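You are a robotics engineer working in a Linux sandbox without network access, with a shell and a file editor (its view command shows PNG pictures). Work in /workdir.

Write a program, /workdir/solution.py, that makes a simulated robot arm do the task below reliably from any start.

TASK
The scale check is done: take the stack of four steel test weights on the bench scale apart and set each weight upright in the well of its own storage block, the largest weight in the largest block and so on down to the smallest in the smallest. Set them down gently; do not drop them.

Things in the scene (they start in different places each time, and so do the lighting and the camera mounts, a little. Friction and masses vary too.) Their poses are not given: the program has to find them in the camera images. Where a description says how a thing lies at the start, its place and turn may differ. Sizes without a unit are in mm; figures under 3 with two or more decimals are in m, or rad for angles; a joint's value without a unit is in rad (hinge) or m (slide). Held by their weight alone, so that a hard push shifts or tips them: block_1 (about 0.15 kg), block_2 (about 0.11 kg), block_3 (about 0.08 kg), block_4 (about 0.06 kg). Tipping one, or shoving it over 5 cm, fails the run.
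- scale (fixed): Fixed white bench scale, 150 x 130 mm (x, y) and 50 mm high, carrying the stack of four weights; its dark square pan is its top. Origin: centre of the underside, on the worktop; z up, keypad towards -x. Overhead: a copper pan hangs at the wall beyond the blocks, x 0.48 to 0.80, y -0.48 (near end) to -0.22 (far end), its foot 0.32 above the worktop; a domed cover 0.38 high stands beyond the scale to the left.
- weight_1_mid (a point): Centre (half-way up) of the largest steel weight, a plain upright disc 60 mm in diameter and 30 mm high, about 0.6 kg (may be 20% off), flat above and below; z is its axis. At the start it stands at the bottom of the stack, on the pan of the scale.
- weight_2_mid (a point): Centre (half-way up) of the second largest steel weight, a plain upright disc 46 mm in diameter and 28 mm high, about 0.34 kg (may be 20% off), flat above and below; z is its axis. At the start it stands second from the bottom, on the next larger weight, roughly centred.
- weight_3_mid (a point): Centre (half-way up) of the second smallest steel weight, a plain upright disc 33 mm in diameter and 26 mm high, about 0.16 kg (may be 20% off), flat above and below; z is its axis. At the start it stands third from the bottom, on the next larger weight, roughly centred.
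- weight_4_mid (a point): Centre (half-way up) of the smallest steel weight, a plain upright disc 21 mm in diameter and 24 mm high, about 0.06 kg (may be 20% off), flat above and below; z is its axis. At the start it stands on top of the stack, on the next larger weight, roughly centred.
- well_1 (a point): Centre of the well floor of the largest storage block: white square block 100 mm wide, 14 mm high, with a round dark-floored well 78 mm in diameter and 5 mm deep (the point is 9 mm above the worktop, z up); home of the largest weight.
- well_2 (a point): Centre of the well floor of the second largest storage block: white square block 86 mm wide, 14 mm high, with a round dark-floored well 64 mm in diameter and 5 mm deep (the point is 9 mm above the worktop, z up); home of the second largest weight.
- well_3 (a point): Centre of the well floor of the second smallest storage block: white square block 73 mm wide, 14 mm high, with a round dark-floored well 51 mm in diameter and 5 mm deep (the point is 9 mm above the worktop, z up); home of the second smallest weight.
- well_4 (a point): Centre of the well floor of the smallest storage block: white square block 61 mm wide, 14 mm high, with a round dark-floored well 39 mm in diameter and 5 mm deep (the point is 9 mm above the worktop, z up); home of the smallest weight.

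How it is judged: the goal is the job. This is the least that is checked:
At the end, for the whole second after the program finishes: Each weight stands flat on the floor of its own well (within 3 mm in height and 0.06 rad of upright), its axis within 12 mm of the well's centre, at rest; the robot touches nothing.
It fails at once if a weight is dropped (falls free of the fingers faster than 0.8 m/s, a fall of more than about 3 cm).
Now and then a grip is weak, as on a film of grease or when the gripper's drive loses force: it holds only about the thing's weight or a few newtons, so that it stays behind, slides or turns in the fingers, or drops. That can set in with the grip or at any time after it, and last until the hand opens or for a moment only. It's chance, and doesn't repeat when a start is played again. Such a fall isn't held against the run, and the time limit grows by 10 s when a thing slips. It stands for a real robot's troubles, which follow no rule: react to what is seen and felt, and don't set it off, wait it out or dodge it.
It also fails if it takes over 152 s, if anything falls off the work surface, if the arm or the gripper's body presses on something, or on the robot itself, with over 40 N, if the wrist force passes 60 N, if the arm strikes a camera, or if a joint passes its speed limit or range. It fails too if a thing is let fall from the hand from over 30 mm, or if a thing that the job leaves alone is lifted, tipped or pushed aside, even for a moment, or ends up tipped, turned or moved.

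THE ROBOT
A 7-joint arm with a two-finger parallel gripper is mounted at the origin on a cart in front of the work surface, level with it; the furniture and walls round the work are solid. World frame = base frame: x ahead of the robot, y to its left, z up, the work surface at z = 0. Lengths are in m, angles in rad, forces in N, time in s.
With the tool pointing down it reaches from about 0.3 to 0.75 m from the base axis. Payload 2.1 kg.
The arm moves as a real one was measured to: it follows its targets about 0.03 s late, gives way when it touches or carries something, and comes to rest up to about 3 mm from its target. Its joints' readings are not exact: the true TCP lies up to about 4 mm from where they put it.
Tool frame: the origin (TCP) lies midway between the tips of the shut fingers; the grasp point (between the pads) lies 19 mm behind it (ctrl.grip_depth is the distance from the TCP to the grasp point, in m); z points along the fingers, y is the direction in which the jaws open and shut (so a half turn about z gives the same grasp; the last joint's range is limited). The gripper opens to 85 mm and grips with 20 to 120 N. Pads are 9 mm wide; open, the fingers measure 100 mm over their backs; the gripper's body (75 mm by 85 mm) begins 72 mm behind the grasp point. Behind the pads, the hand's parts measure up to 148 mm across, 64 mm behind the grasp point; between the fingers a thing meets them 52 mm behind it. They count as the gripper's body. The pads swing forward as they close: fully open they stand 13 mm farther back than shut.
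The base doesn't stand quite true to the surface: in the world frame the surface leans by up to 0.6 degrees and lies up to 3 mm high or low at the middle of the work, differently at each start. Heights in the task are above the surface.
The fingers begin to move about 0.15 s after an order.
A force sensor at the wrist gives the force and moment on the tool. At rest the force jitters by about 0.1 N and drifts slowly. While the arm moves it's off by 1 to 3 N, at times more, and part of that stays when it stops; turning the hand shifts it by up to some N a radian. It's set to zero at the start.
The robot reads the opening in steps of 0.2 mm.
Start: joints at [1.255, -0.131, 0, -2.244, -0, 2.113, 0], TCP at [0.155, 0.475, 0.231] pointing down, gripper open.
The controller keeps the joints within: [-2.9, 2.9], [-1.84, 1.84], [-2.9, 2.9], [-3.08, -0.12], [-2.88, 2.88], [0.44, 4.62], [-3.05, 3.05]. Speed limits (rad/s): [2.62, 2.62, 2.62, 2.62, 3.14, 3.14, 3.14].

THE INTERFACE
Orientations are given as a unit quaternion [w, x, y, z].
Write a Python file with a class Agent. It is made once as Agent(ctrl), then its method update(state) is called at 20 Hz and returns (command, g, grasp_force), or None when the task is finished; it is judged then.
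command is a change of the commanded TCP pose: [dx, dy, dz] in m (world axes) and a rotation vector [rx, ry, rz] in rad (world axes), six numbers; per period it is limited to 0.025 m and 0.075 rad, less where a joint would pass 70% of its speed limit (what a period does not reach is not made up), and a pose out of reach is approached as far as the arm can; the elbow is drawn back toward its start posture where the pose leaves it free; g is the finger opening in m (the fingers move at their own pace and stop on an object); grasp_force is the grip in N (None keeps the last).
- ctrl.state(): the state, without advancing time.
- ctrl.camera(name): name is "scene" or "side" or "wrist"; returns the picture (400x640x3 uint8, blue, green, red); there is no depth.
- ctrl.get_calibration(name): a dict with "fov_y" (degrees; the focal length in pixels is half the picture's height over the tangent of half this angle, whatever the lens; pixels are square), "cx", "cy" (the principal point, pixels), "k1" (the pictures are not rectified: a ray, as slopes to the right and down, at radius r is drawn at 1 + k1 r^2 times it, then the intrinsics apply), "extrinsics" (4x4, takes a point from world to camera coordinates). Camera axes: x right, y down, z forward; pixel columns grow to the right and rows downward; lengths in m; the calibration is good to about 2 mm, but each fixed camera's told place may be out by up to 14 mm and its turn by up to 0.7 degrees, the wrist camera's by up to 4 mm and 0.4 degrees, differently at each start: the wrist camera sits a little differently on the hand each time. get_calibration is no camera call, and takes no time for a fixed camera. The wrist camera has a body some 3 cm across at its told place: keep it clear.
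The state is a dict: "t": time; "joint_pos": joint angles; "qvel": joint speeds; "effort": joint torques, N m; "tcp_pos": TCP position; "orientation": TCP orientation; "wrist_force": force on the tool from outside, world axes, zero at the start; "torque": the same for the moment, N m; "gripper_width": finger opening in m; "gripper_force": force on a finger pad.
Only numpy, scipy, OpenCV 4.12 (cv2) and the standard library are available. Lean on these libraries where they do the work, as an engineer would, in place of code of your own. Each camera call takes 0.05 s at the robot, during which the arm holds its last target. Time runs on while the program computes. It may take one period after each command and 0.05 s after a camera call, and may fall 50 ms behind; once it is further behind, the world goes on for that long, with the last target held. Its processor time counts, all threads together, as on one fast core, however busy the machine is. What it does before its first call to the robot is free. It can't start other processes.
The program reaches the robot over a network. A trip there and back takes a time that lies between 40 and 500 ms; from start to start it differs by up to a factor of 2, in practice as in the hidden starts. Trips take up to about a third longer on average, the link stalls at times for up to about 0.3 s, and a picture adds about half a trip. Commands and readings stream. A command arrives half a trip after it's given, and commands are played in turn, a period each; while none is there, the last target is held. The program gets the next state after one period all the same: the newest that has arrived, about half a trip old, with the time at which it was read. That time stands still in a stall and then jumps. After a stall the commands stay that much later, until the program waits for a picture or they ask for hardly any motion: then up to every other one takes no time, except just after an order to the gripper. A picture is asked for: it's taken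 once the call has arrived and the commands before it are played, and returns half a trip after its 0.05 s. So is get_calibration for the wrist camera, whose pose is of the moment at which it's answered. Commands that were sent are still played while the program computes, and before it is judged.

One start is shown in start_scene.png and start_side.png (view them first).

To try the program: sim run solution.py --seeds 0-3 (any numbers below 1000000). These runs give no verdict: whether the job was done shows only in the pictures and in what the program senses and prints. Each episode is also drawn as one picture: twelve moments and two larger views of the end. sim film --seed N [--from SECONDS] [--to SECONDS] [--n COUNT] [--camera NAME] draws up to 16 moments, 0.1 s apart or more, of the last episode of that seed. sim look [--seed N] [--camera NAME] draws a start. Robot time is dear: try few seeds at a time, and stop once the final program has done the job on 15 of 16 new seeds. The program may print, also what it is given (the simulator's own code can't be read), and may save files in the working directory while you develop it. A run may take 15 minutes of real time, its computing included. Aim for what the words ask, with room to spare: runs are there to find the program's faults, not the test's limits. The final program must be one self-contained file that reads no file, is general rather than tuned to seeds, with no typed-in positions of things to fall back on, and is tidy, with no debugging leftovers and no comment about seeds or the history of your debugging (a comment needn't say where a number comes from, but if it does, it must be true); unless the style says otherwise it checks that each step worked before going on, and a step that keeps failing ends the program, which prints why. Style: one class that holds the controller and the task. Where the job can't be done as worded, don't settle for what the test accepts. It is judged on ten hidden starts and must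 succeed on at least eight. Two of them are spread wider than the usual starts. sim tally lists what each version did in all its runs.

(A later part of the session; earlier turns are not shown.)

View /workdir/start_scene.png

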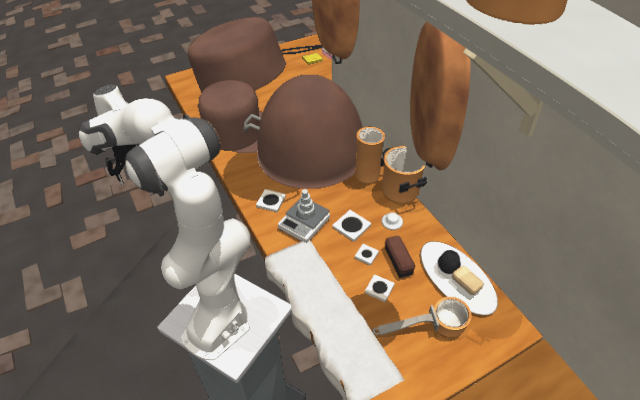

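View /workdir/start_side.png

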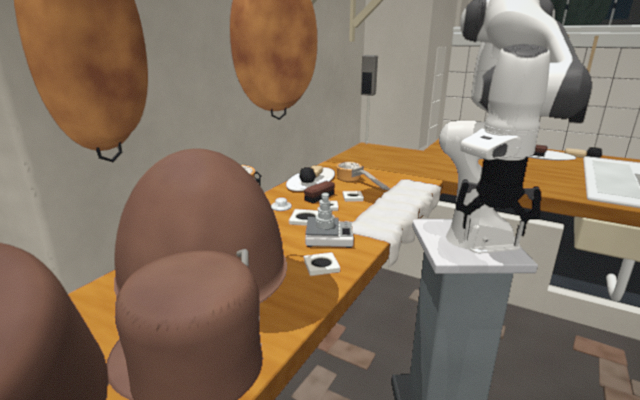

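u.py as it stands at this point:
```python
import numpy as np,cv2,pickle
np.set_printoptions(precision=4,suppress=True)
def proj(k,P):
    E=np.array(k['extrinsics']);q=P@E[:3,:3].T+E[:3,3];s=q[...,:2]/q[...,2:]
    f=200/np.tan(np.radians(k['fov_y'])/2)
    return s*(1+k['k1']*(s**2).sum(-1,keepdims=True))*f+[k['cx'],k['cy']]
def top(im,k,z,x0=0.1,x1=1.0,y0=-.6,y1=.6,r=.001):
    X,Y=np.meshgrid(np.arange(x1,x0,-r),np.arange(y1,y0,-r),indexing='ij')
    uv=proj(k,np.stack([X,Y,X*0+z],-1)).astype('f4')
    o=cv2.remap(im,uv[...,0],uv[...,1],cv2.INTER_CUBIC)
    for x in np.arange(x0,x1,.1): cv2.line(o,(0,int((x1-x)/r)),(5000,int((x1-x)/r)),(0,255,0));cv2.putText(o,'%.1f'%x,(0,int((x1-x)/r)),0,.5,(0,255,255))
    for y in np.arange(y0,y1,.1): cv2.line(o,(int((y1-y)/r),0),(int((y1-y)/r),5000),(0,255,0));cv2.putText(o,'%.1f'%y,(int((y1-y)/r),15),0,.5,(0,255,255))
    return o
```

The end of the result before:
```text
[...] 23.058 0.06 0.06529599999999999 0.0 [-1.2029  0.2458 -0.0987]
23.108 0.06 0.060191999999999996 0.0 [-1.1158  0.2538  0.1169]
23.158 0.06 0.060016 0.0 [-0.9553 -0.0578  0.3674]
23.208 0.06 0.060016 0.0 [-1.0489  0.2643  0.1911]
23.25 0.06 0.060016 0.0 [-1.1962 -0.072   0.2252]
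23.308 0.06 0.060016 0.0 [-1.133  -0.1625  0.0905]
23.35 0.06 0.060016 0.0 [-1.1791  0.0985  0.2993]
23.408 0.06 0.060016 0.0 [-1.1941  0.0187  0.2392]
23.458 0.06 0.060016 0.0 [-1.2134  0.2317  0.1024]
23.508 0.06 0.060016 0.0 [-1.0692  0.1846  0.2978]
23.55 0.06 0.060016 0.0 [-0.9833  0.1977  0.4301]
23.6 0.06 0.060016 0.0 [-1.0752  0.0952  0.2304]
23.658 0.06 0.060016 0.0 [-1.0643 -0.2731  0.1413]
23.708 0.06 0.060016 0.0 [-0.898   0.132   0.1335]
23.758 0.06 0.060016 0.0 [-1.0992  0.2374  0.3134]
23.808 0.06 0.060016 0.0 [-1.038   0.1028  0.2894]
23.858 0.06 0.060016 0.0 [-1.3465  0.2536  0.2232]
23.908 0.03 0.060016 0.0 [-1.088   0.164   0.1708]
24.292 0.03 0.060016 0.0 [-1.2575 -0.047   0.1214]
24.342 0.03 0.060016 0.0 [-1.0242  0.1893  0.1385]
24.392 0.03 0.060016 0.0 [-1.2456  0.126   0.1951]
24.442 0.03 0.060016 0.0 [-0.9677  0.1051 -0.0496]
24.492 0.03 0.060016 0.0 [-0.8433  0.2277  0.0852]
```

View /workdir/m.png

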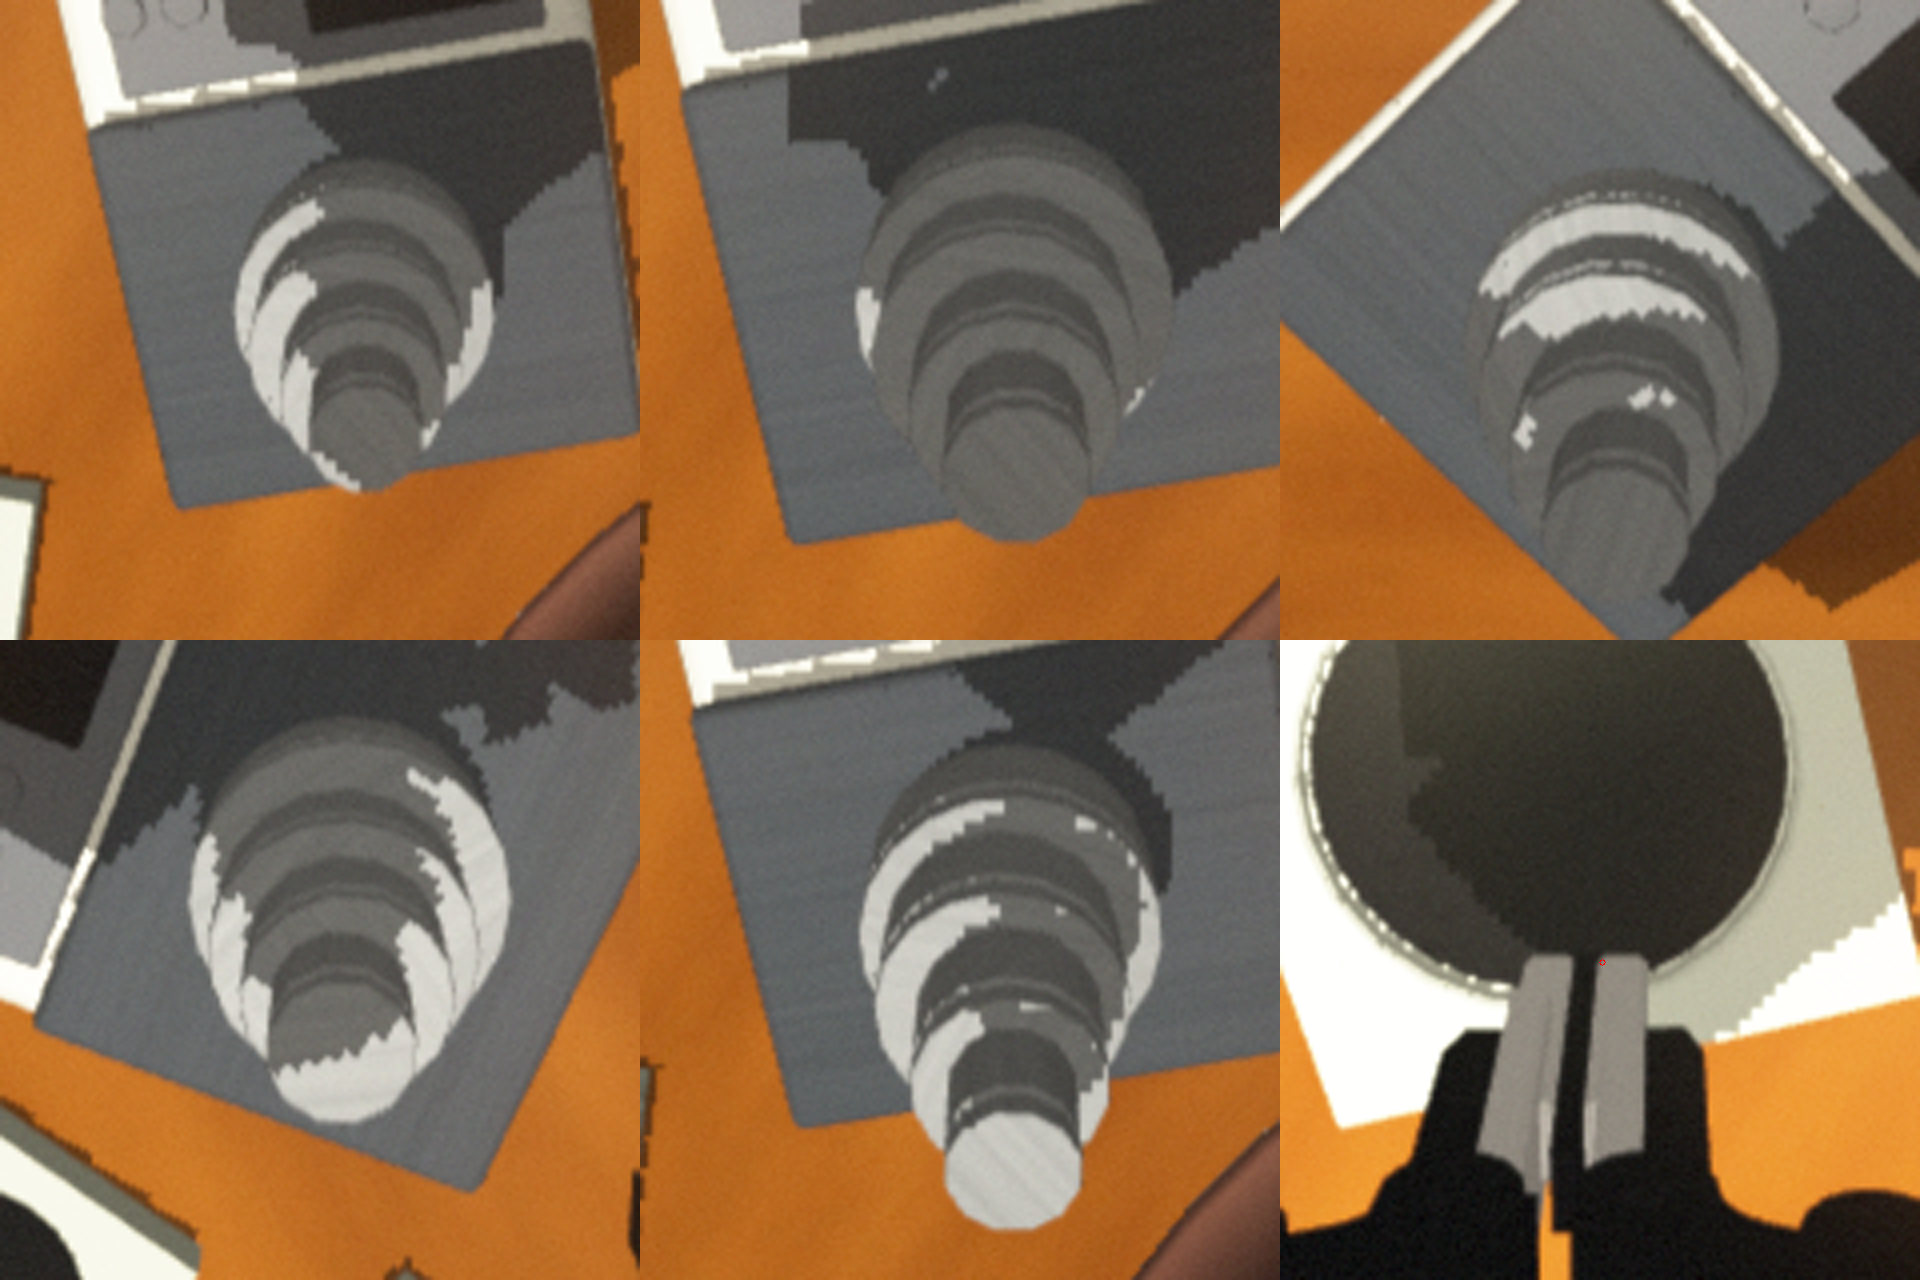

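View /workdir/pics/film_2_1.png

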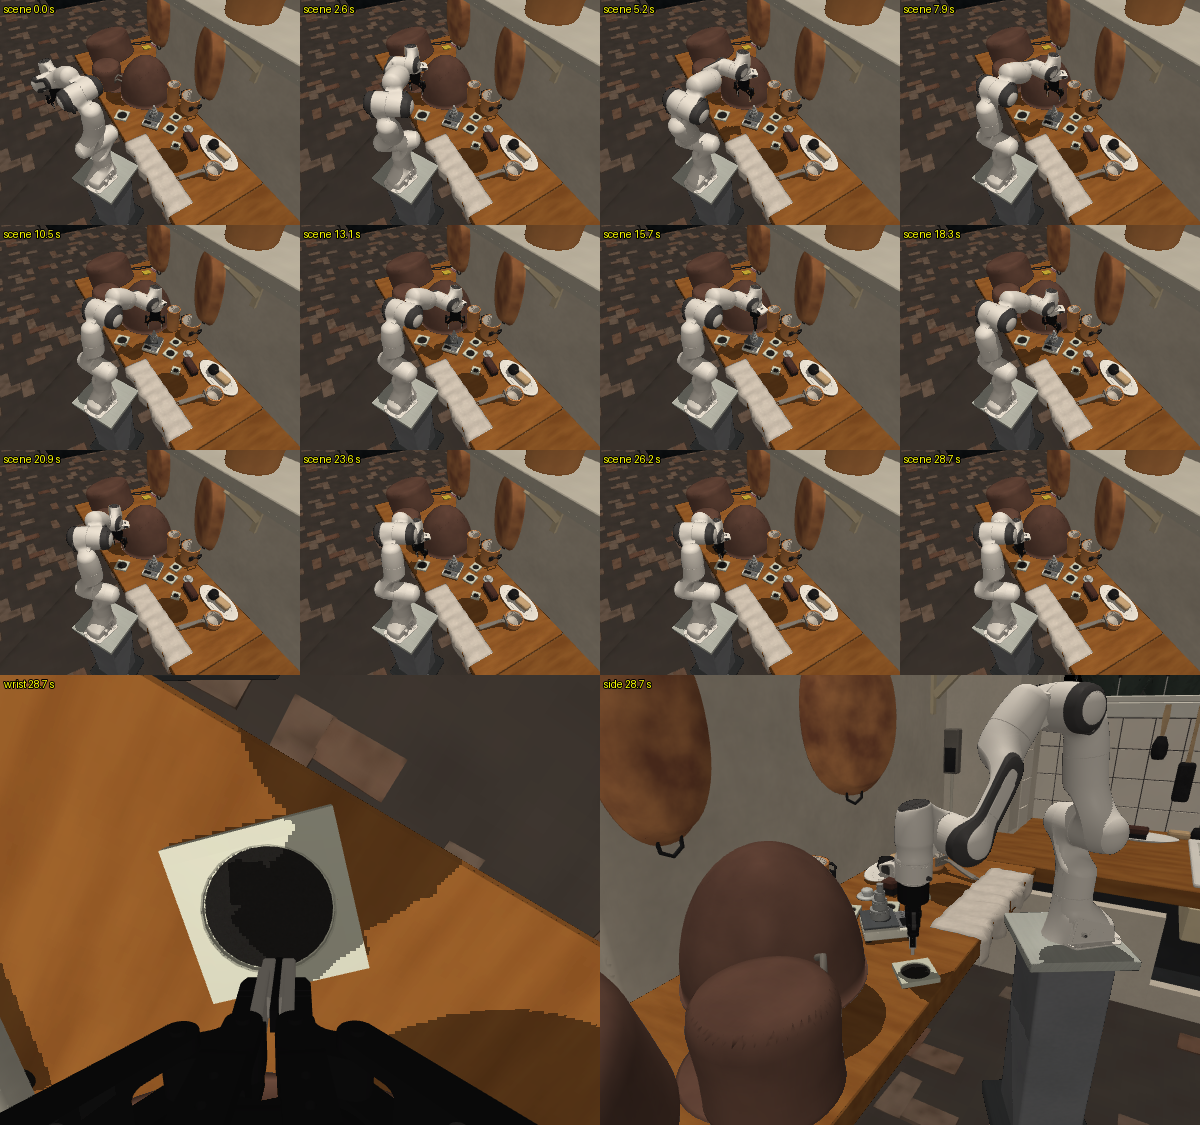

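```bash
cd /workdir; sim film --seed 1 --from 6.2 --to 9.4 --n 2 --camera side; python3 -c "
from u import *
o,st=pickle.load(open('d/p0.pkl','rb'))
T=[]
for n in ('scene','side'):
    im,k=o[n]; im=cv2.resize(im,None,fx=1.5,fy=1.5)
    for z in (.32,.42,.52,.62):
        P=proj(k,np.array([[.48,-.48,z],[.64,-.35,z],[.8,-.22,z]]))*1.5
        cv2.polylines(im,[P.astype('i4')],0,(0,255,0))
        for p in P: cv2.circle(im,tuple(map(int,p)),3,(255,0,0))
    T.append(im)
cv2.imwrite('m.png',np.hstack(T))"; ls -t pics | head -1
```

View /workdir/m.png

```text
picture: /workdir/pics/part_0_1.png
part_0_1.png
```

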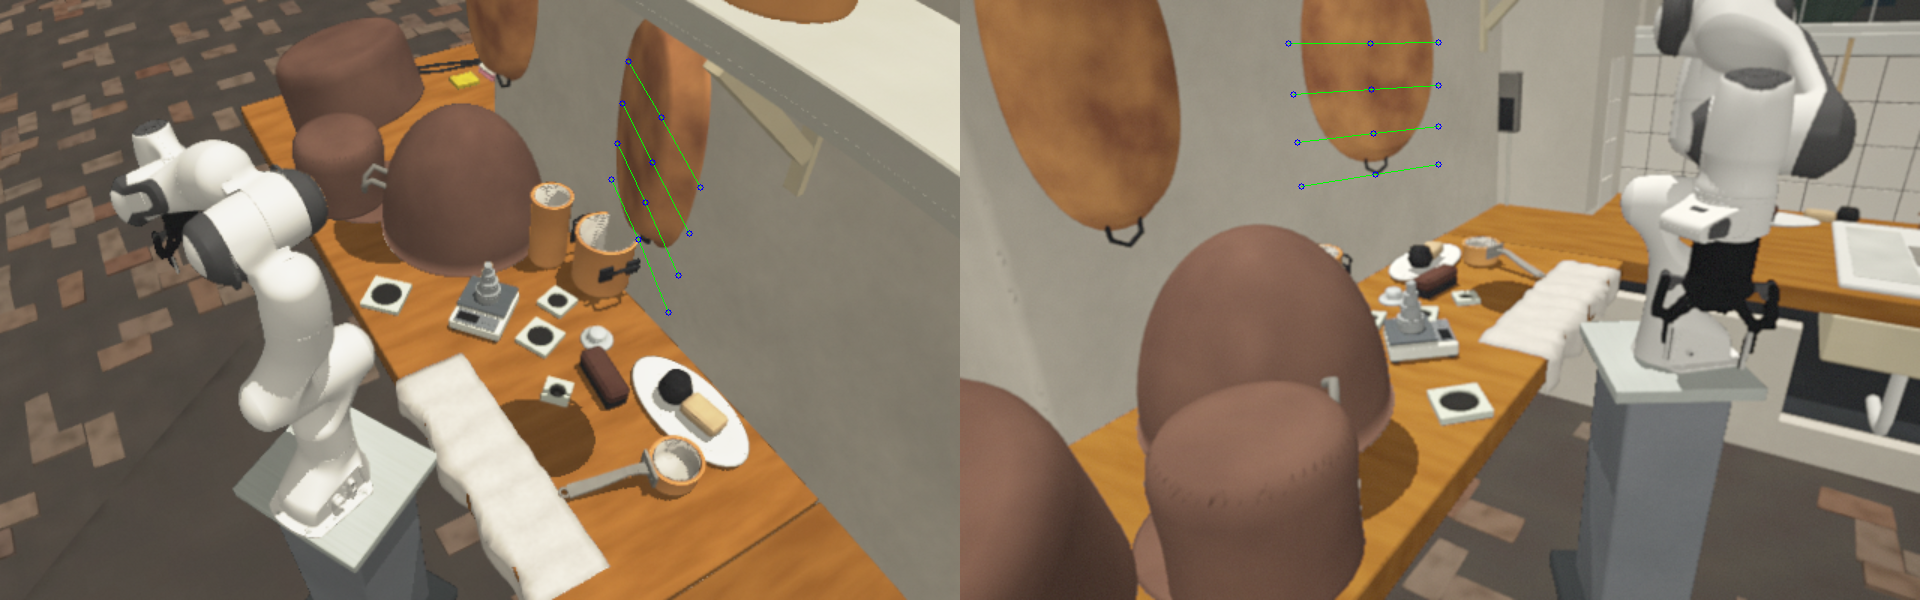

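```bash
cd /workdir; cat > vis.py <<'E'
"""Takes a stack of four test weights apart and sets each in the well of its own block.

The wrist camera surveys the worktop; the wells serve as targets to calibrate its mount and the
plane of the worktop. Weights are found by matching the outline of a cylinder to image edges.
The task is a generator that yields one command per control period.
"""
from types import SimpleNamespace

import cv2
import numpy as np
from scipy.optimize import least_squares
from scipy.spatial.transform import Rotation

cv2.setNumThreads(1)

# The things, largest first (m, kg).
RADIUS = np.array([0.060, 0.046, 0.033, 0.021]) / 2
HEIGHT = np.array([0.030, 0.028, 0.026, 0.024])
MASS = np.array([0.6, 0.34, 0.16, 0.06])
WELL_RADIUS = np.array([0.078, 0.064, 0.051, 0.039]) / 2
BLOCK_WIDTH = np.array([0.100, 0.086, 0.073, 0.061])
WELL_FLOOR, BLOCK_TOP, SCALE_TOP = 0.009, 0.014, 0.050
STACK_MID = SCALE_TOP + np.cumsum(HEIGHT) - HEIGHT / 2
UP = np.array([0.0, 0.0, 1.0])
#CONST

# ---------------------------------------------------------------- camera geometry

def make_view(image, calibration):
    """A picture with its camera model and the per-pixel features used for matching."""
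    focal = image.shape[0] / 2 / np.tan(np.radians(calibration["fov_y"]) / 2)
    pose = np.linalg.inv(calibration["extrinsics"])
    smooth = cv2.GaussianBlur(image.astype(np.float32), (0, 0), 0.8)
    log = np.log(smooth + 30)
    gx, gy = (cv2.Scharr(log, -1, *order, scale=1 / 32) for order in ((1, 0), (0, 1)))
    mean = np.full((1, 3), 1 / 3)
    xx, yy, xy = (cv2.transform(a, mean) for a in (gx * gx, gy * gy, gx * gy))
    # Edge direction as a doubled angle, so that faint and strong edges of either sign count alike.
    edges = np.dstack([xx - yy, 2 * xy]) / (cv2.dilate(xx + yy, None) + 0.012 ** 2)[..., None]
    blue, _, red = cv2.split(smooth)
    return SimpleNamespace(
        told_pose=pose, pose=pose, focal=focal, k1=calibration["k1"],
        centre=np.array([calibration["cx"], calibration["cy"]]),
        grey=cv2.transform(smooth, mean), warmth=(red - blue) / (red + blue + 10),
        edges=edges, soft_edges=cv2.GaussianBlur(edges, (0, 0), 1.2))


def project(view, points):
    local = (points - view.pose[:3, 3]) @ view.pose[:3, :3]
    slopes = local[..., :2] / local[..., 2:]
    bend = 1 + view.k1 * (slopes[..., :1] ** 2 + slopes[..., 1:] ** 2)
    return slopes * bend * view.focal + view.centre


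def rays(view, pixels):
    """Directions, in the camera frame, of the given pixels."""
    matrix = np.array([[view.focal, 0, view.centre[0]], [0, view.focal, view.centre[1]], [0, 0, 1]])
    slopes = cv2.undistortPoints(np.asarray(pixels, float).reshape(-1, 1, 2), matrix,
                                 np.array([view.k1, 0, 0, 0]))[:, 0]
    return np.c_[slopes, np.ones(len(slopes))]


def hit_level(pose, directions, z):
    """The x, y at which camera rays meet the level z."""
    world = directions @ pose[:3, :3].T
    return pose[:2, 3] + world[:, :2] * (z - pose[2, 3]) / world[:, 2:]


def sample(field, pixels):
    """Values of an image at a rows x columns x 2 array of pixels; zero outside the picture."""
    return cv2.remap(field, pixels.astype(np.float32), None, cv2.INTER_LINEAR)


def compass(count):
    angles = np.arange(count) * 2 * np.pi / count
    return np.c_[np.cos(angles), np.sin(angles), np.zeros(count)]


def rigid(twist):
    matrix = np.eye(4)
    matrix[:3, :3] = Rotation.from_rotvec(twist[3:]).as_matrix()
    matrix[:3, 3] = twist[:3]
    return matrix


# ---------------------------------------------------------------- wells

def spot_wells(view):
    """The wells that show whole in a view, as {index: (centre, rays to the floor's edge)}."""
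    level = (WELL_FLOOR + BLOCK_TOP) / 2
    around = compass(48)
    best = {}
    for threshold in (30, 42, 56, 72, 90, 110, 135, 165):
        contours, _ = cv2.findContours((view.grey < threshold).astype(np.uint8),
                                       cv2.RETR_LIST, cv2.CHAIN_APPROX_NONE)
        for contour in contours:
            if not 20 < len(contour) < 600:
                continue
            xy = hit_level(view.pose, rays(view, contour), level)
            centre = np.r_[cv2.fitEllipse(np.float32(xy * 1000))[0], level * 1000] / 1000
            radii = np.linalg.norm(xy - centre[:2], axis=1)
            pixel = np.linalg.norm(centre - view.pose[:3, 3]) / view.focal
            misfits = np.abs(WELL_RADIUS - radii.mean() - 0.0007 - pixel / 2)
            k = int(misfits.argmin())
            if misfits[k] > 0.0025 or radii.std() > 0.0008 + pixel / 4:
                continue
            spans = np.array([0.6 * WELL_RADIUS[k], WELL_RADIUS[k] + 0.006, 0.78 * BLOCK_WIDTH[k]])
            rings = project(view, centre + spans[:, None, None] * around)
            (floor, top, _), (_, top_warmth, beyond) = sample(view.grey, rings), sample(view.warmth, rings)
            white_top = np.mean((top > 1.4 * floor) & (top_warmth < 0.2))
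            if white_top < 0.9 or np.mean(beyond > 0.25) < 0.35:
                continue
            if k not in best or misfits[k] + radii.std() < best[k][0]:
                best[k] = (misfits[k] + radii.std(), centre)
    wells = {}
    for k, (_, centre) in best.items():
        spans = WELL_RADIUS[k] + np.linspace(-0.006, 0.004, 81)
        pixels = project(view, centre + spans[:, None, None] * around)
        profile = cv2.GaussianBlur(np.sqrt(sample(view.grey, pixels)), (1, 15), 0)
        steepest = np.gradient(profile, axis=0).argmax(axis=0)
        wells[k] = (centre, rays(view, pixels[steepest, np.arange(len(around))]))
    return wells


def calibrate(sightings):
    """Fits the camera mount, the worktop's plane and the wells' x, y to the wells' edges.

    sightings: (well index, told camera pose, rough centre, edge rays).
    """
    spread = np.array([0.0025] * 3 + [0.004] * 3 + [0.007, 0.007, 0.006, 0.0005])
    rough = [np.median([s[2][:2] for s in sightings if s[0] == k], axis=0) for k in range(4)]
    sightings = [s for s in sightings if np.linalg.norm(s[2][:2] - rough[s[0]]) < 0.025]

    def residuals(p):
        mount, plane, swell, wells = rigid(p[:6]), p[6:9], p[9], p[10:].reshape(4, 2)
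        out = [p[:10] / spread * 0.001]
        for k, told_pose, _, edge in sightings:
            ground = plane @ np.r_[wells[k], 1]
            # The dark patch ends at the floor's edge, or at the rim where that hides it.
            reach = [np.linalg.norm(hit_level(told_pose @ mount, edge, ground + z) - wells[k], axis=1)
                     for z in (WELL_FLOOR, BLOCK_TOP)]
            out.append(np.maximum(*reach) - WELL_RADIUS[k] - swell)
        return np.concatenate(out)

    fit = least_squares(residuals, np.r_[np.zeros(10), np.ravel(rough)], loss="soft_l1",
                        f_scale=0.001, x_scale=0.003, max_nfev=20)
    return rigid(fit.x[:6]), fit.x[6:9], fit.x[10:].reshape(4, 2), np.median(np.abs(fit.fun[10:]))


# ---------------------------------------------------------------- weights

def outline(k, centre, axis, eye):
    """Points and tangents of the edges of weight k that can be seen from eye."""
    first = np.cross(axis, [1.0, 0, 0] if abs(axis[2]) > 0.5 else UP)
    first /= np.linalg.norm(first)
    radial = compass(28)[:, :2] @ [first, np.cross(axis, first)]
    sight = eye - centre
    points, tangents = [], []
    for end in (axis, -axis):
        seen = (radial @ sight > RADIUS[k]) | (end @ sight > HEIGHT[k] / 2)
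        points.append(end * HEIGHT[k] / 2 + RADIUS[k] * radial[seen])
        tangents.append(np.cross(axis, radial[seen]))
    flank = np.cross(axis, sight) / np.linalg.norm(sight)
    count = int(round(np.linalg.norm(flank) * HEIGHT[k] / RADIUS[k] * 4))
    for along in (np.arange(count) + 0.5) / max(count, 1) - 0.5:
        points.append(along * HEIGHT[k] * axis + np.outer([1, -1], flank) * RADIUS[k] / np.linalg.norm(flank))
        tangents.append([axis, axis])
    return np.vstack(points), np.vstack(tangents)


def match(views, k, centres, axis=UP, soft=False):
    """How well the outline of weight k lies on edges, for each of some centres near each other."""
    middle = centres.mean(axis=0)
    total = np.zeros(len(centres))
    for view in views:
        points, tangents = outline(k, middle, axis, view.pose[:3, 3])
        pixels = project(view, middle + points)
        along = project(view, middle + points + 1e-4 * tangents) - pixels
        angle = 2 * np.arctan2(along[:, 0], -along[:, 1])
        found = sample(view.soft_edges if soft else view.edges, project(view, centres[:, None] + points))
        total += (found[..., 0] @ np.cos(angle) + found[..., 1] @ np.sin(angle)) / len(points)
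    return total / len(views)


def grid(reach, step, levels=(0.0,)):
    ticks = np.arange(-round(reach / step), round(reach / step) + 1) * step
    return np.stack(np.meshgrid(ticks, ticks, levels), axis=-1).reshape(-1, 3)


def refine(views, k, centre, axis=UP, reach=0.006, levels=(0.0,)):
    """The best centre for weight k near the given one, and its score."""
    centres = centre + grid(reach, 0.001, levels)
    centres = centres[match(views, k, centres, axis, soft=True).argmax()] + grid(0.0015, 0.0003)
    scores = match(views, k, centres, axis)
    return centres[scores.argmax()], scores.max()


def steel_patches(views, centres):
    """Those centres that look colourless in all views, in groups of neighbours."""
    for view in views:
        pixels = project(view, centres).round().astype(int).clip(0, np.array(view.grey.shape[::-1]) - 1)
        inside = (pixels > 0).all(axis=1) & (pixels < np.array(view.grey.shape[::-1]) - 1).all(axis=1)
        centres = centres[~inside | (view.warmth[pixels[:, 1], pixels[:, 0]] < 0.15)]
    cells = np.floor(centres[:, :2] / 0.05) @ [1000, 1]
    return [centres[cells == cell] for cell in np.unique(cells)]

E
cat > t1.py <<'E'
from vis import *
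import pickle,time
np.set_printoptions(precision=4,suppress=True)
D,L=pickle.load(open('d/p1.pkl','rb'))
t=time.time();V=[make_view(d[0],d[1]) for d in D];print(time.time()-t)
for sel in ([0,1,2,3,4,5,6,7,8],[1,4,5]):
    t=time.time();S=[(k,V[i].told_pose,*w) for i in sel for k,w in spot_wells(V[i]).items()];print(time.time()-t)
    print([(s[0],s[2][:2]) for s in S])
    t=time.time();M,pl,W,e=calibrate(S);print(time.time()-t,M[:3,3],Rotation.from_matrix(M[:3,:3]).as_rotvec(),pl,W,e)
    for v in V:v.pose=v.told_pose@M
    print('tcp px',project(V[11],D[11][2]['tcp_pos']))
t=time.time()
C=np.array([.52,0,0])+grid(.25,.0025);C[:,2]=C[:,:2]@pl[:2]+pl[2]+STACK_MID[0]
vs=[V[i] for i in (0,1,2)]
P=steel_patches(vs,C);sc=np.concatenate([sum(match(vs,k,p+UP*(STACK_MID[k]-STACK_MID[0]),soft=True) for k in range(4))/4 for p in P]);P=np.vstack(P)
b=P[sc.argmax()];print(time.time()-t,len(P),b,sc.max(),sc[np.linalg.norm(P-b,axis=1)>.015].max())
for k in range(4):
  for i in range(2,7): print(k,i,refine([V[i]],k,b+UP*(STACK_MID[k]-STACK_MID[0])))
R,k=pickle.load(open('d/reg.pkl','rb'))
print([len(spot_wells(make_view(R[s],k))) for s in R])
E
python3 t1.py
```

```text
0.20663785934448242
0.1785426139831543
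[(1, array([ 0.5479, -0.2026])), (0, array([0.4654, 0.1965])), (3, array([ 0.4214, -0.3084])), (1, array([ 0.5437, -0.1988])), (2, array([ 0.6685, -0.1802])), (0, array([0.4621, 0.1964])), (3, array([ 0.4216, -0.3095])), (1, array([ 0.544 , -0.1987])), (0, array([0.4625, 0.1973])), (1, array([ 0.5439, -0.1985])), (2, array([ 0.6696, -0.1757])), (3, array([ 0.4168, -0.3124])), (2, array([ 0.6655, -0.1819])), (1, array([ 0.5445, -0.1981])), (0, array([0.4625, 0.1984])), (0, array([0.4649, 0.1983])), (0, array([0.4649, 0.1994]))]
0.09560108184814453 [-0.0018 -0.0016 -0.0002] [0.0037 0.0108 0.0114] [-0.0003  0.0047  0.0017] [[ 0.4616  0.2002]
 [ 0.539  -0.1948]
 [ 0.6632 -0.1774]
 [ 0.4173 -0.3024]] 0.0006144792715605894
tcp px [306.9132 267.598 ]
0.05001258850097656
[(3, array([ 0.416 , -0.3032])), (1, array([ 0.5388, -0.1952])), (2, array([ 0.6629, -0.1777])), (0, array([0.4619, 0.2023])), (2, array([ 0.6643, -0.1774])), (2, array([ 0.6643, -0.1787])), (3, array([ 0.4158, -0.3041]))]
0.057933807373046875 [-0.0004 -0.0028  0.0002] [0.0019 0.0074 0.0078] [-0.0101  0.0049  0.0056] [[ 0.4603  0.1992]
 [ 0.539  -0.1953]
 [ 0.6644 -0.1779]
 [ 0.4175 -0.3033]] 0.0005414705342961061
tcp px [305.1202 269.5347]
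0.4517245292663574 8733 [ 0.555  -0.04    0.0648] 0.27887694334341373 0.1104614075016705
0 2 (array([ 0.5563, -0.0397,  0.0648]), np.float64(0.5939884274239452))
0 3 (array([ 0.5567, -0.0394,  0.0648]), np.float64(0.4943648010260914))
0 4 (array([ 0.5573, -0.0396,  0.0648]), np.float64(0.49782928305840274))
0 5 (array([ 0.5557, -0.0396,  0.0648]), np.float64(0.5971023995792377))
0 6 (array([ 0.5567, -0.0397,  0.0648]), np.float64(0.5606443664183236))
1 2 (array([ 0.5566, -0.0413,  0.0938]), np.float64(0.4834309078699674))
1 3 (array([ 0.5563, -0.0416,  0.0938]), np.float64(0.4737883010647159))
1 4 (array([ 0.557 , -0.041 ,  0.0938]), np.float64(0.4253336822205087))
1 5 (array([ 0.5556, -0.041 ,  0.0938]), np.float64(0.5203584028833023))
1 6 (array([ 0.5563, -0.0413,  0.0938]), np.float64(0.5262570348585416))
2 2 (array([ 0.556 , -0.0403,  0.1208]), np.float64(0.4850245546465438))
2 3 (array([ 0.556 , -0.0403,  0.1208]), np.float64(0.43022969858544224))
2 4 (array([ 0.557 , -0.0397,  0.1208]), np.float64(0.39916713238364915))
2 5 (array([ 0.5547, -0.0403,  0.1208]), np.float64(0.48521566554891427))
2 6 (array([ 0.556 , -0.04  ,  0.1208]), np.float64(0.5223472578309492))
3 2 (array([ 0.5547, -0.04  ,  0.1458]), np.float64(0.5509481209743232))
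3 3 (array([ 0.5546, -0.04  ,  0.1458]), np.float64(0.5461241649588244))
3 4 (array([ 0.556 , -0.0396,  0.1458]), np.float64(0.543069200571737))
3 5 (array([ 0.5536, -0.0396,  0.1458]), np.float64(0.5503244671938541))
3 6 (array([ 0.555 , -0.04  ,  0.1458]), np.float64(0.6968498094387416))
[4, 4, 4, 4, 4, 4, 4, 4, 4, 4, 4, 4, 4, 4, 4, 4, 3, 4, 4, 4, 4, 4, 4, 4, 4, 4, 4, 4, 4, 4, 4, 4, 4, 4, 4, 4, 4, 4, 4, 4, 4, 4, 4, 4, 4, 4, 4, 4, 4, 4, 4, 4, 4, 4, 4, 4, 4, 4, 4, 4]
```

```bash
cd /workdir; cat > t2.py <<'E'
from vis import *
import pickle,time
np.set_printoptions(precision=4,suppress=True,linewidth=200)
D,L=pickle.load(open('d/p1.pkl','rb'))
V=[make_view(d[0],d[1]) for d in D]
S=[(k,i,*w) for i in range(9) for k,w in spot_wells(V[i]).items()]
rough=[np.median([s[2][:2] for s in S if s[0] == k], axis=0) for k in range(4)]
for lean,foc,k1 in [(1e-5,1e-5,1e-5),(.005,1e-5,1e-5),(1e-5,.01,1e-5),(.005,.01,.01)]:
    spread=np.array([0.0025] * 3 + [0.005] * 3 + [0.007, 0.007, 0.006, 0.0005,lean,lean,foc,k1])
    def res(p,l=False):
        out=[p[:14]/spread*.001];W=p[14:].reshape(4,2)
        for k,i,_,e in S:
            g=p[6:9]@np.r_[W[k],1];P=V[i].told_pose@rigid(p[:6]);t=D[i][2]['tcp_pos'];Q=Rotation.from_rotvec([p[10],p[11],0]).as_matrix()
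            P[:3,:3]=Q@P[:3,:3];P[:3,3]=Q@(P[:3,3]-t)+t
            e=e.copy();e[:,:2]*=1+p[12]+p[13]*(e[:,:2]**2).sum(1,keepdims=True)
            out.append(np.maximum(*[np.linalg.norm(hit_level(P,e,g+z)-W[k],axis=1) for z in (.009,.014)])-WELL_RADIUS[k]-p[9])
        return out if l else np.concatenate(out)
    f=least_squares(res,np.r_[np.zeros(14),np.ravel(rough)],loss='soft_l1',f_scale=.001,x_scale=.003)
    V[11].pose=V[11].told_pose@rigid(f.x[:6])
    print(f.x[:14],np.median(abs(f.fun)),project(V[11],D[11][2]['tcp_pos']))
for s,r in zip(S,res(f.x,1)[1:]): print(s[:2],(r[::2]*1e4).round().astype(int))
E
python3 t2.py
```

```text
[-0.0019 -0.0015 -0.0002  0.0037  0.0108  0.0114 -0.0003  0.0048  0.0017 -0.0007  0.     -0.     -0.     -0.    ] 0.0006161274171574895 [306.9309 267.5979]
[ 0.0008 -0.0005 -0.      0.0058  0.0042  0.0093  0.0006  0.006   0.0012 -0.0007  0.0075 -0.0021 -0.     -0.    ] 0.0006183835148281854 [303.8494 266.2916]
[-0.0016 -0.0026 -0.0008  0.0031  0.0101  0.0114 -0.0036  0.0039  0.0001 -0.0007  0.     -0.     -0.0093 -0.    ] 0.0005621450734445074 [306.7404 269.3702]
[ 0.0019 -0.0008 -0.0009  0.0084  0.0018  0.0091  0.0032  0.0098 -0.0049 -0.0006  0.008  -0.0038 -0.0041 -0.0167] 0.0005488041617954452 [302.7409 267.6772]
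(1, 0) [-28  -5  -9   8   7   7  13  14   8   9  10   5   4  -7 -15 -15  10   6   5   9  13  17  29 -19]
(0, 0) [  8   6  15  -8   5 -15  -9  -3  -8  -7  -3  -1   3   4   3   1   1  -1  -2  -2  -5  -9  12  -9]
(3, 1) [-14 -14  -9  -8  -4  -2   1  -6  -4   6  10   7   1  -5   0  -1   2  27  -9  -4  26  22  -7  -5]
(1, 1) [ 20 -13 -14  -4  -9  -9  -1   2   6   7   5   3   4   5   0  -5   2  -5 -11  12   9  11   5  18]
(2, 1) [  7  12 -17 -18 -13  -9   1   3   6   4  13   7  14   6  11   2   2  -7 -10   5   7   7   5  14]
(0, 1) [  4 -17 -19  22  27  23 -14  -9 -13  -8  -7 -10   3   8  10  10   4   1   6   2  -1   1 -11 -14]
(3, 2) [ -9  -1   4   5   6   7   2   6   5   6   3  -6  -8  -8  -7  -7  -7  34 -12  -9  30  25 -12   2]
(1, 2) [-10 -13 -10 -10   0   3   2   6   5   5   7   7   5   1  -9  -2  15  16 -15  28  20  18  22  11]
(0, 2) [ -3 -15 -14  -9  32  -4  37  -4  -5  -2  -4  -6  -5  -4   3   4   2   2  -3  -1  -3  -1  -8 -16]
(1, 3) [-8 -7 -8 -7 -1  3  3  0  0  2  5  3  1 -6 -7 17 27 34 -8 37 32 32 30 23]
(2, 4) [ -5  -4  -4  -5   1  -3  -1   4   4   2   2  -1  -1  -1  -2  -3 -12 -11 -14  20  25  27  34  31]
(3, 5) [ -2   0  -5  -3  -6  -3  -5  -1   2   4  -2  -9  -5  -5  -3   1   2  47 -10  -6  -7  27  -4  -3]
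(2, 5) [ -9  -1   1  -5   5   2   0   4  -4   0  -1   1   1   4  -8  -6  -6 -10  -8  38  -9  -3  33  31]
(1, 6) [ -1  -4  -1  -6  -2   2   1   1  -2  -2   0   0   0  -2 -11   2  -6  26  -8  38  35  39  36  33]
(0, 6) [  8 -11  28  31  37  35  -8  -5  -5  -5  -6  -7  -8   4   6   4   4   4   0  -2  -1  -2  -7 -14]
(0, 7) [ -6  -3  -9  -8  -3  -4  -5  -6  -5   0  -3  -2  -1   1   1  -2  -7  -4  -5  -5  -4 -10  -6  -7]
(0, 8) [ 0  1 -1  0 -2 -3 -4 -4 -4  0  3  1  1  2  2 -3 -1 -1 -4 -1  0 -1  0 -3]
```

```bash
cd /workdir; python3 - <<'E'
s=open('vis.py').read()
a=s.index("        profile = cv2.GaussianBlur"); b=s.index("# ---------------------------------------------------------------- weights")
s=s[:a]+'''        profile = cv2.GaussianBlur(np.sqrt(sample(view.grey, pixels)), (1, 15), 0)
        # The first clear rise outwards is the floor's edge; a second one is the rim.
        rise = np.diff(profile, axis=0)
        first = ((rise[:-1] > 0.45 * rise.max(axis=0)) & (rise[:-1] > rise[1:])).argmax(axis=0)
        wells[k] = (centre, rays(view, pixels[first, np.arange(len(around))]))
    return wells


def calibrate(sightings):
    """Fits the errors of the camera's pose, the worktop's plane and the wells to the wells' edges.

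    sightings: (well index, view, rough centre, edge rays).
    Returns the pose errors, the plane (z = plane . [x, y, 1]), the wells' x, y and the misfit.
    """
    spread = np.array([0.002] * 3 + [0.004] * 5 + [0.007, 0.007, 0.006, 0.0005])
    rough = [np.median([s[2][:2] for s in sightings if s[0] == k], axis=0) for k in range(4)]
    sightings = [s for s in sightings if np.linalg.norm(s[2][:2] - rough[s[0]]) < 0.025]

    def residuals(p):
        errors, plane, swell, wells = p[:8], p[8:11], p[11], p[12:].reshape(4, 2)
        out = [p[:12] / spread * 0.001]
        for k, view, _, edge in sightings:
            pose, ground = true_pose(view, errors), plane @ np.r_[wells[k], 1]
            # The dark patch ends at the floor's edge, or at the rim where that hides it.
            reach = [np.linalg.norm(hit_level(pose, edge, ground + z) - wells[k], axis=1)
                     for z in (WELL_FLOOR, BLOCK_TOP)]
            out.append(np.maximum(*reach) - WELL_RADIUS[k] - swell)
        return np.concatenate(out)

    fit = least_squares(residuals, np.r_[np.zeros(12), np.ravel(rough)], loss="soft_l1",
                        f_scale=0.001, x_scale=0.003, max_nfev=15)
    return fit.x[:8], fit.x[8:11], fit.x[12:].reshape(4, 2), np.median(np.abs(fit.fun[12:]))


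'''+s[b:]
a=s.index("def rigid"); b=s.index("# ---------------------------------------------------------------- wells")
s=s[:a]+'''def true_pose(view, errors):
    """The wrist camera's pose, given its mount's shift and turn and the hand's lean about the TCP."""
    mount, lean = np.eye(4), np.eye(4)
    mount[:3, 3], mount[:3, :3] = errors[:3], cv2.Rodrigues(errors[3:6])[0]
    lean[:3, :3] = cv2.Rodrigues(np.r_[errors[6:], 0.0])[0]
    lean[:3, 3] = view.tcp - lean[:3, :3] @ view.tcp
    return lean @ view.told_pose @ mount


'''+s[b:]
open('vis.py','w').write(s)
t=open('t1.py').read()
t=t.replace("V[i].told_pose,*w","V[i],*w").replace("M[:3,3],Rotation.from_matrix(M[:3,:3]).as_rotvec()","M").replace("v.told_pose@M","true_pose(v,M)").replace("for sel in","for v,d in zip(V,D): v.tcp=d[2]['tcp_pos']\nfor sel in").replace("    print([(s[0],s[2][:2]) for s in S])\n","")
open('t1.py','w').write(t[:t.index("R,k=")])
E
python3 t1.py
```

```text
0.19943523406982422
0.13957524299621582
0.1573200225830078 [ 0.0012 -0.0013 -0.0001  0.0054  0.0029  0.01    0.0085 -0.0032] [-0.0066  0.0082  0.0036] [[ 0.4618  0.2018]
 [ 0.5393 -0.1933]
 [ 0.6643 -0.1762]
 [ 0.4173 -0.301 ]] 0.00034564643651330794
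tcp px [303.5894 267.8889]
0.05067038536071777
0.11181235313415527 [ 0.0004 -0.0015 -0.0001  0.0049  0.0055  0.001   0.0039 -0.009 ] [-0.0019  0.0049  0.002 ] [[ 0.4606  0.1995]
 [ 0.5415 -0.1937]
 [ 0.6663 -0.1756]
 [ 0.4208 -0.3025]] 0.00031764993347017196
tcp px [303.7224 267.7818]
0.4758901596069336 8877 [ 0.5575 -0.04    0.0658] 0.24969236140045675 0.11601034690972367
0 2 (array([ 0.5581, -0.039 ,  0.0658]), np.float64(0.5943706488001553))
0 3 (array([ 0.5578, -0.0387,  0.0658]), np.float64(0.5002281875578085))
0 4 (array([ 0.5581, -0.0387,  0.0658]), np.float64(0.4801027138557459))
0 5 (array([ 0.5572, -0.0393,  0.0658]), np.float64(0.5913105038308393))
0 6 (array([ 0.5578, -0.0386,  0.0658]), np.float64(0.5657015476871989))
1 2 (array([ 0.5578, -0.0403,  0.0948]), np.float64(0.48019808004124426))
1 3 (array([ 0.5575, -0.041 ,  0.0948]), np.float64(0.46871213107447196))
1 4 (array([ 0.5575, -0.04  ,  0.0948]), np.float64(0.42508874672741076))
1 5 (array([ 0.5568, -0.041 ,  0.0948]), np.float64(0.5231629992591315))
1 6 (array([ 0.5575, -0.0403,  0.0948]), np.float64(0.520024726806644))
2 2 (array([ 0.5572, -0.0393,  0.1218]), np.float64(0.47131470615635196))
2 3 (array([ 0.5569, -0.0396,  0.1218]), np.float64(0.42097548061216117))
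2 4 (array([ 0.5572, -0.0387,  0.1218]), np.float64(0.41064660545469817))
2 5 (array([ 0.5558, -0.0403,  0.1218]), np.float64(0.47598599540817543))
2 6 (array([ 0.5572, -0.039 ,  0.1218]), np.float64(0.5143410641193394))
3 2 (array([ 0.5558, -0.039 ,  0.1468]), np.float64(0.5427016139804888))
3 3 (array([ 0.5552, -0.0394,  0.1468]), np.float64(0.5274925498201241))
3 4 (array([ 0.5558, -0.0387,  0.1468]), np.float64(0.5394803939711139))
3 5 (array([ 0.5545, -0.0396,  0.1468]), np.float64(0.5410795760949193))
3 6 (array([ 0.5555, -0.039 ,  0.1468]), np.float64(0.6846681612826516))
```

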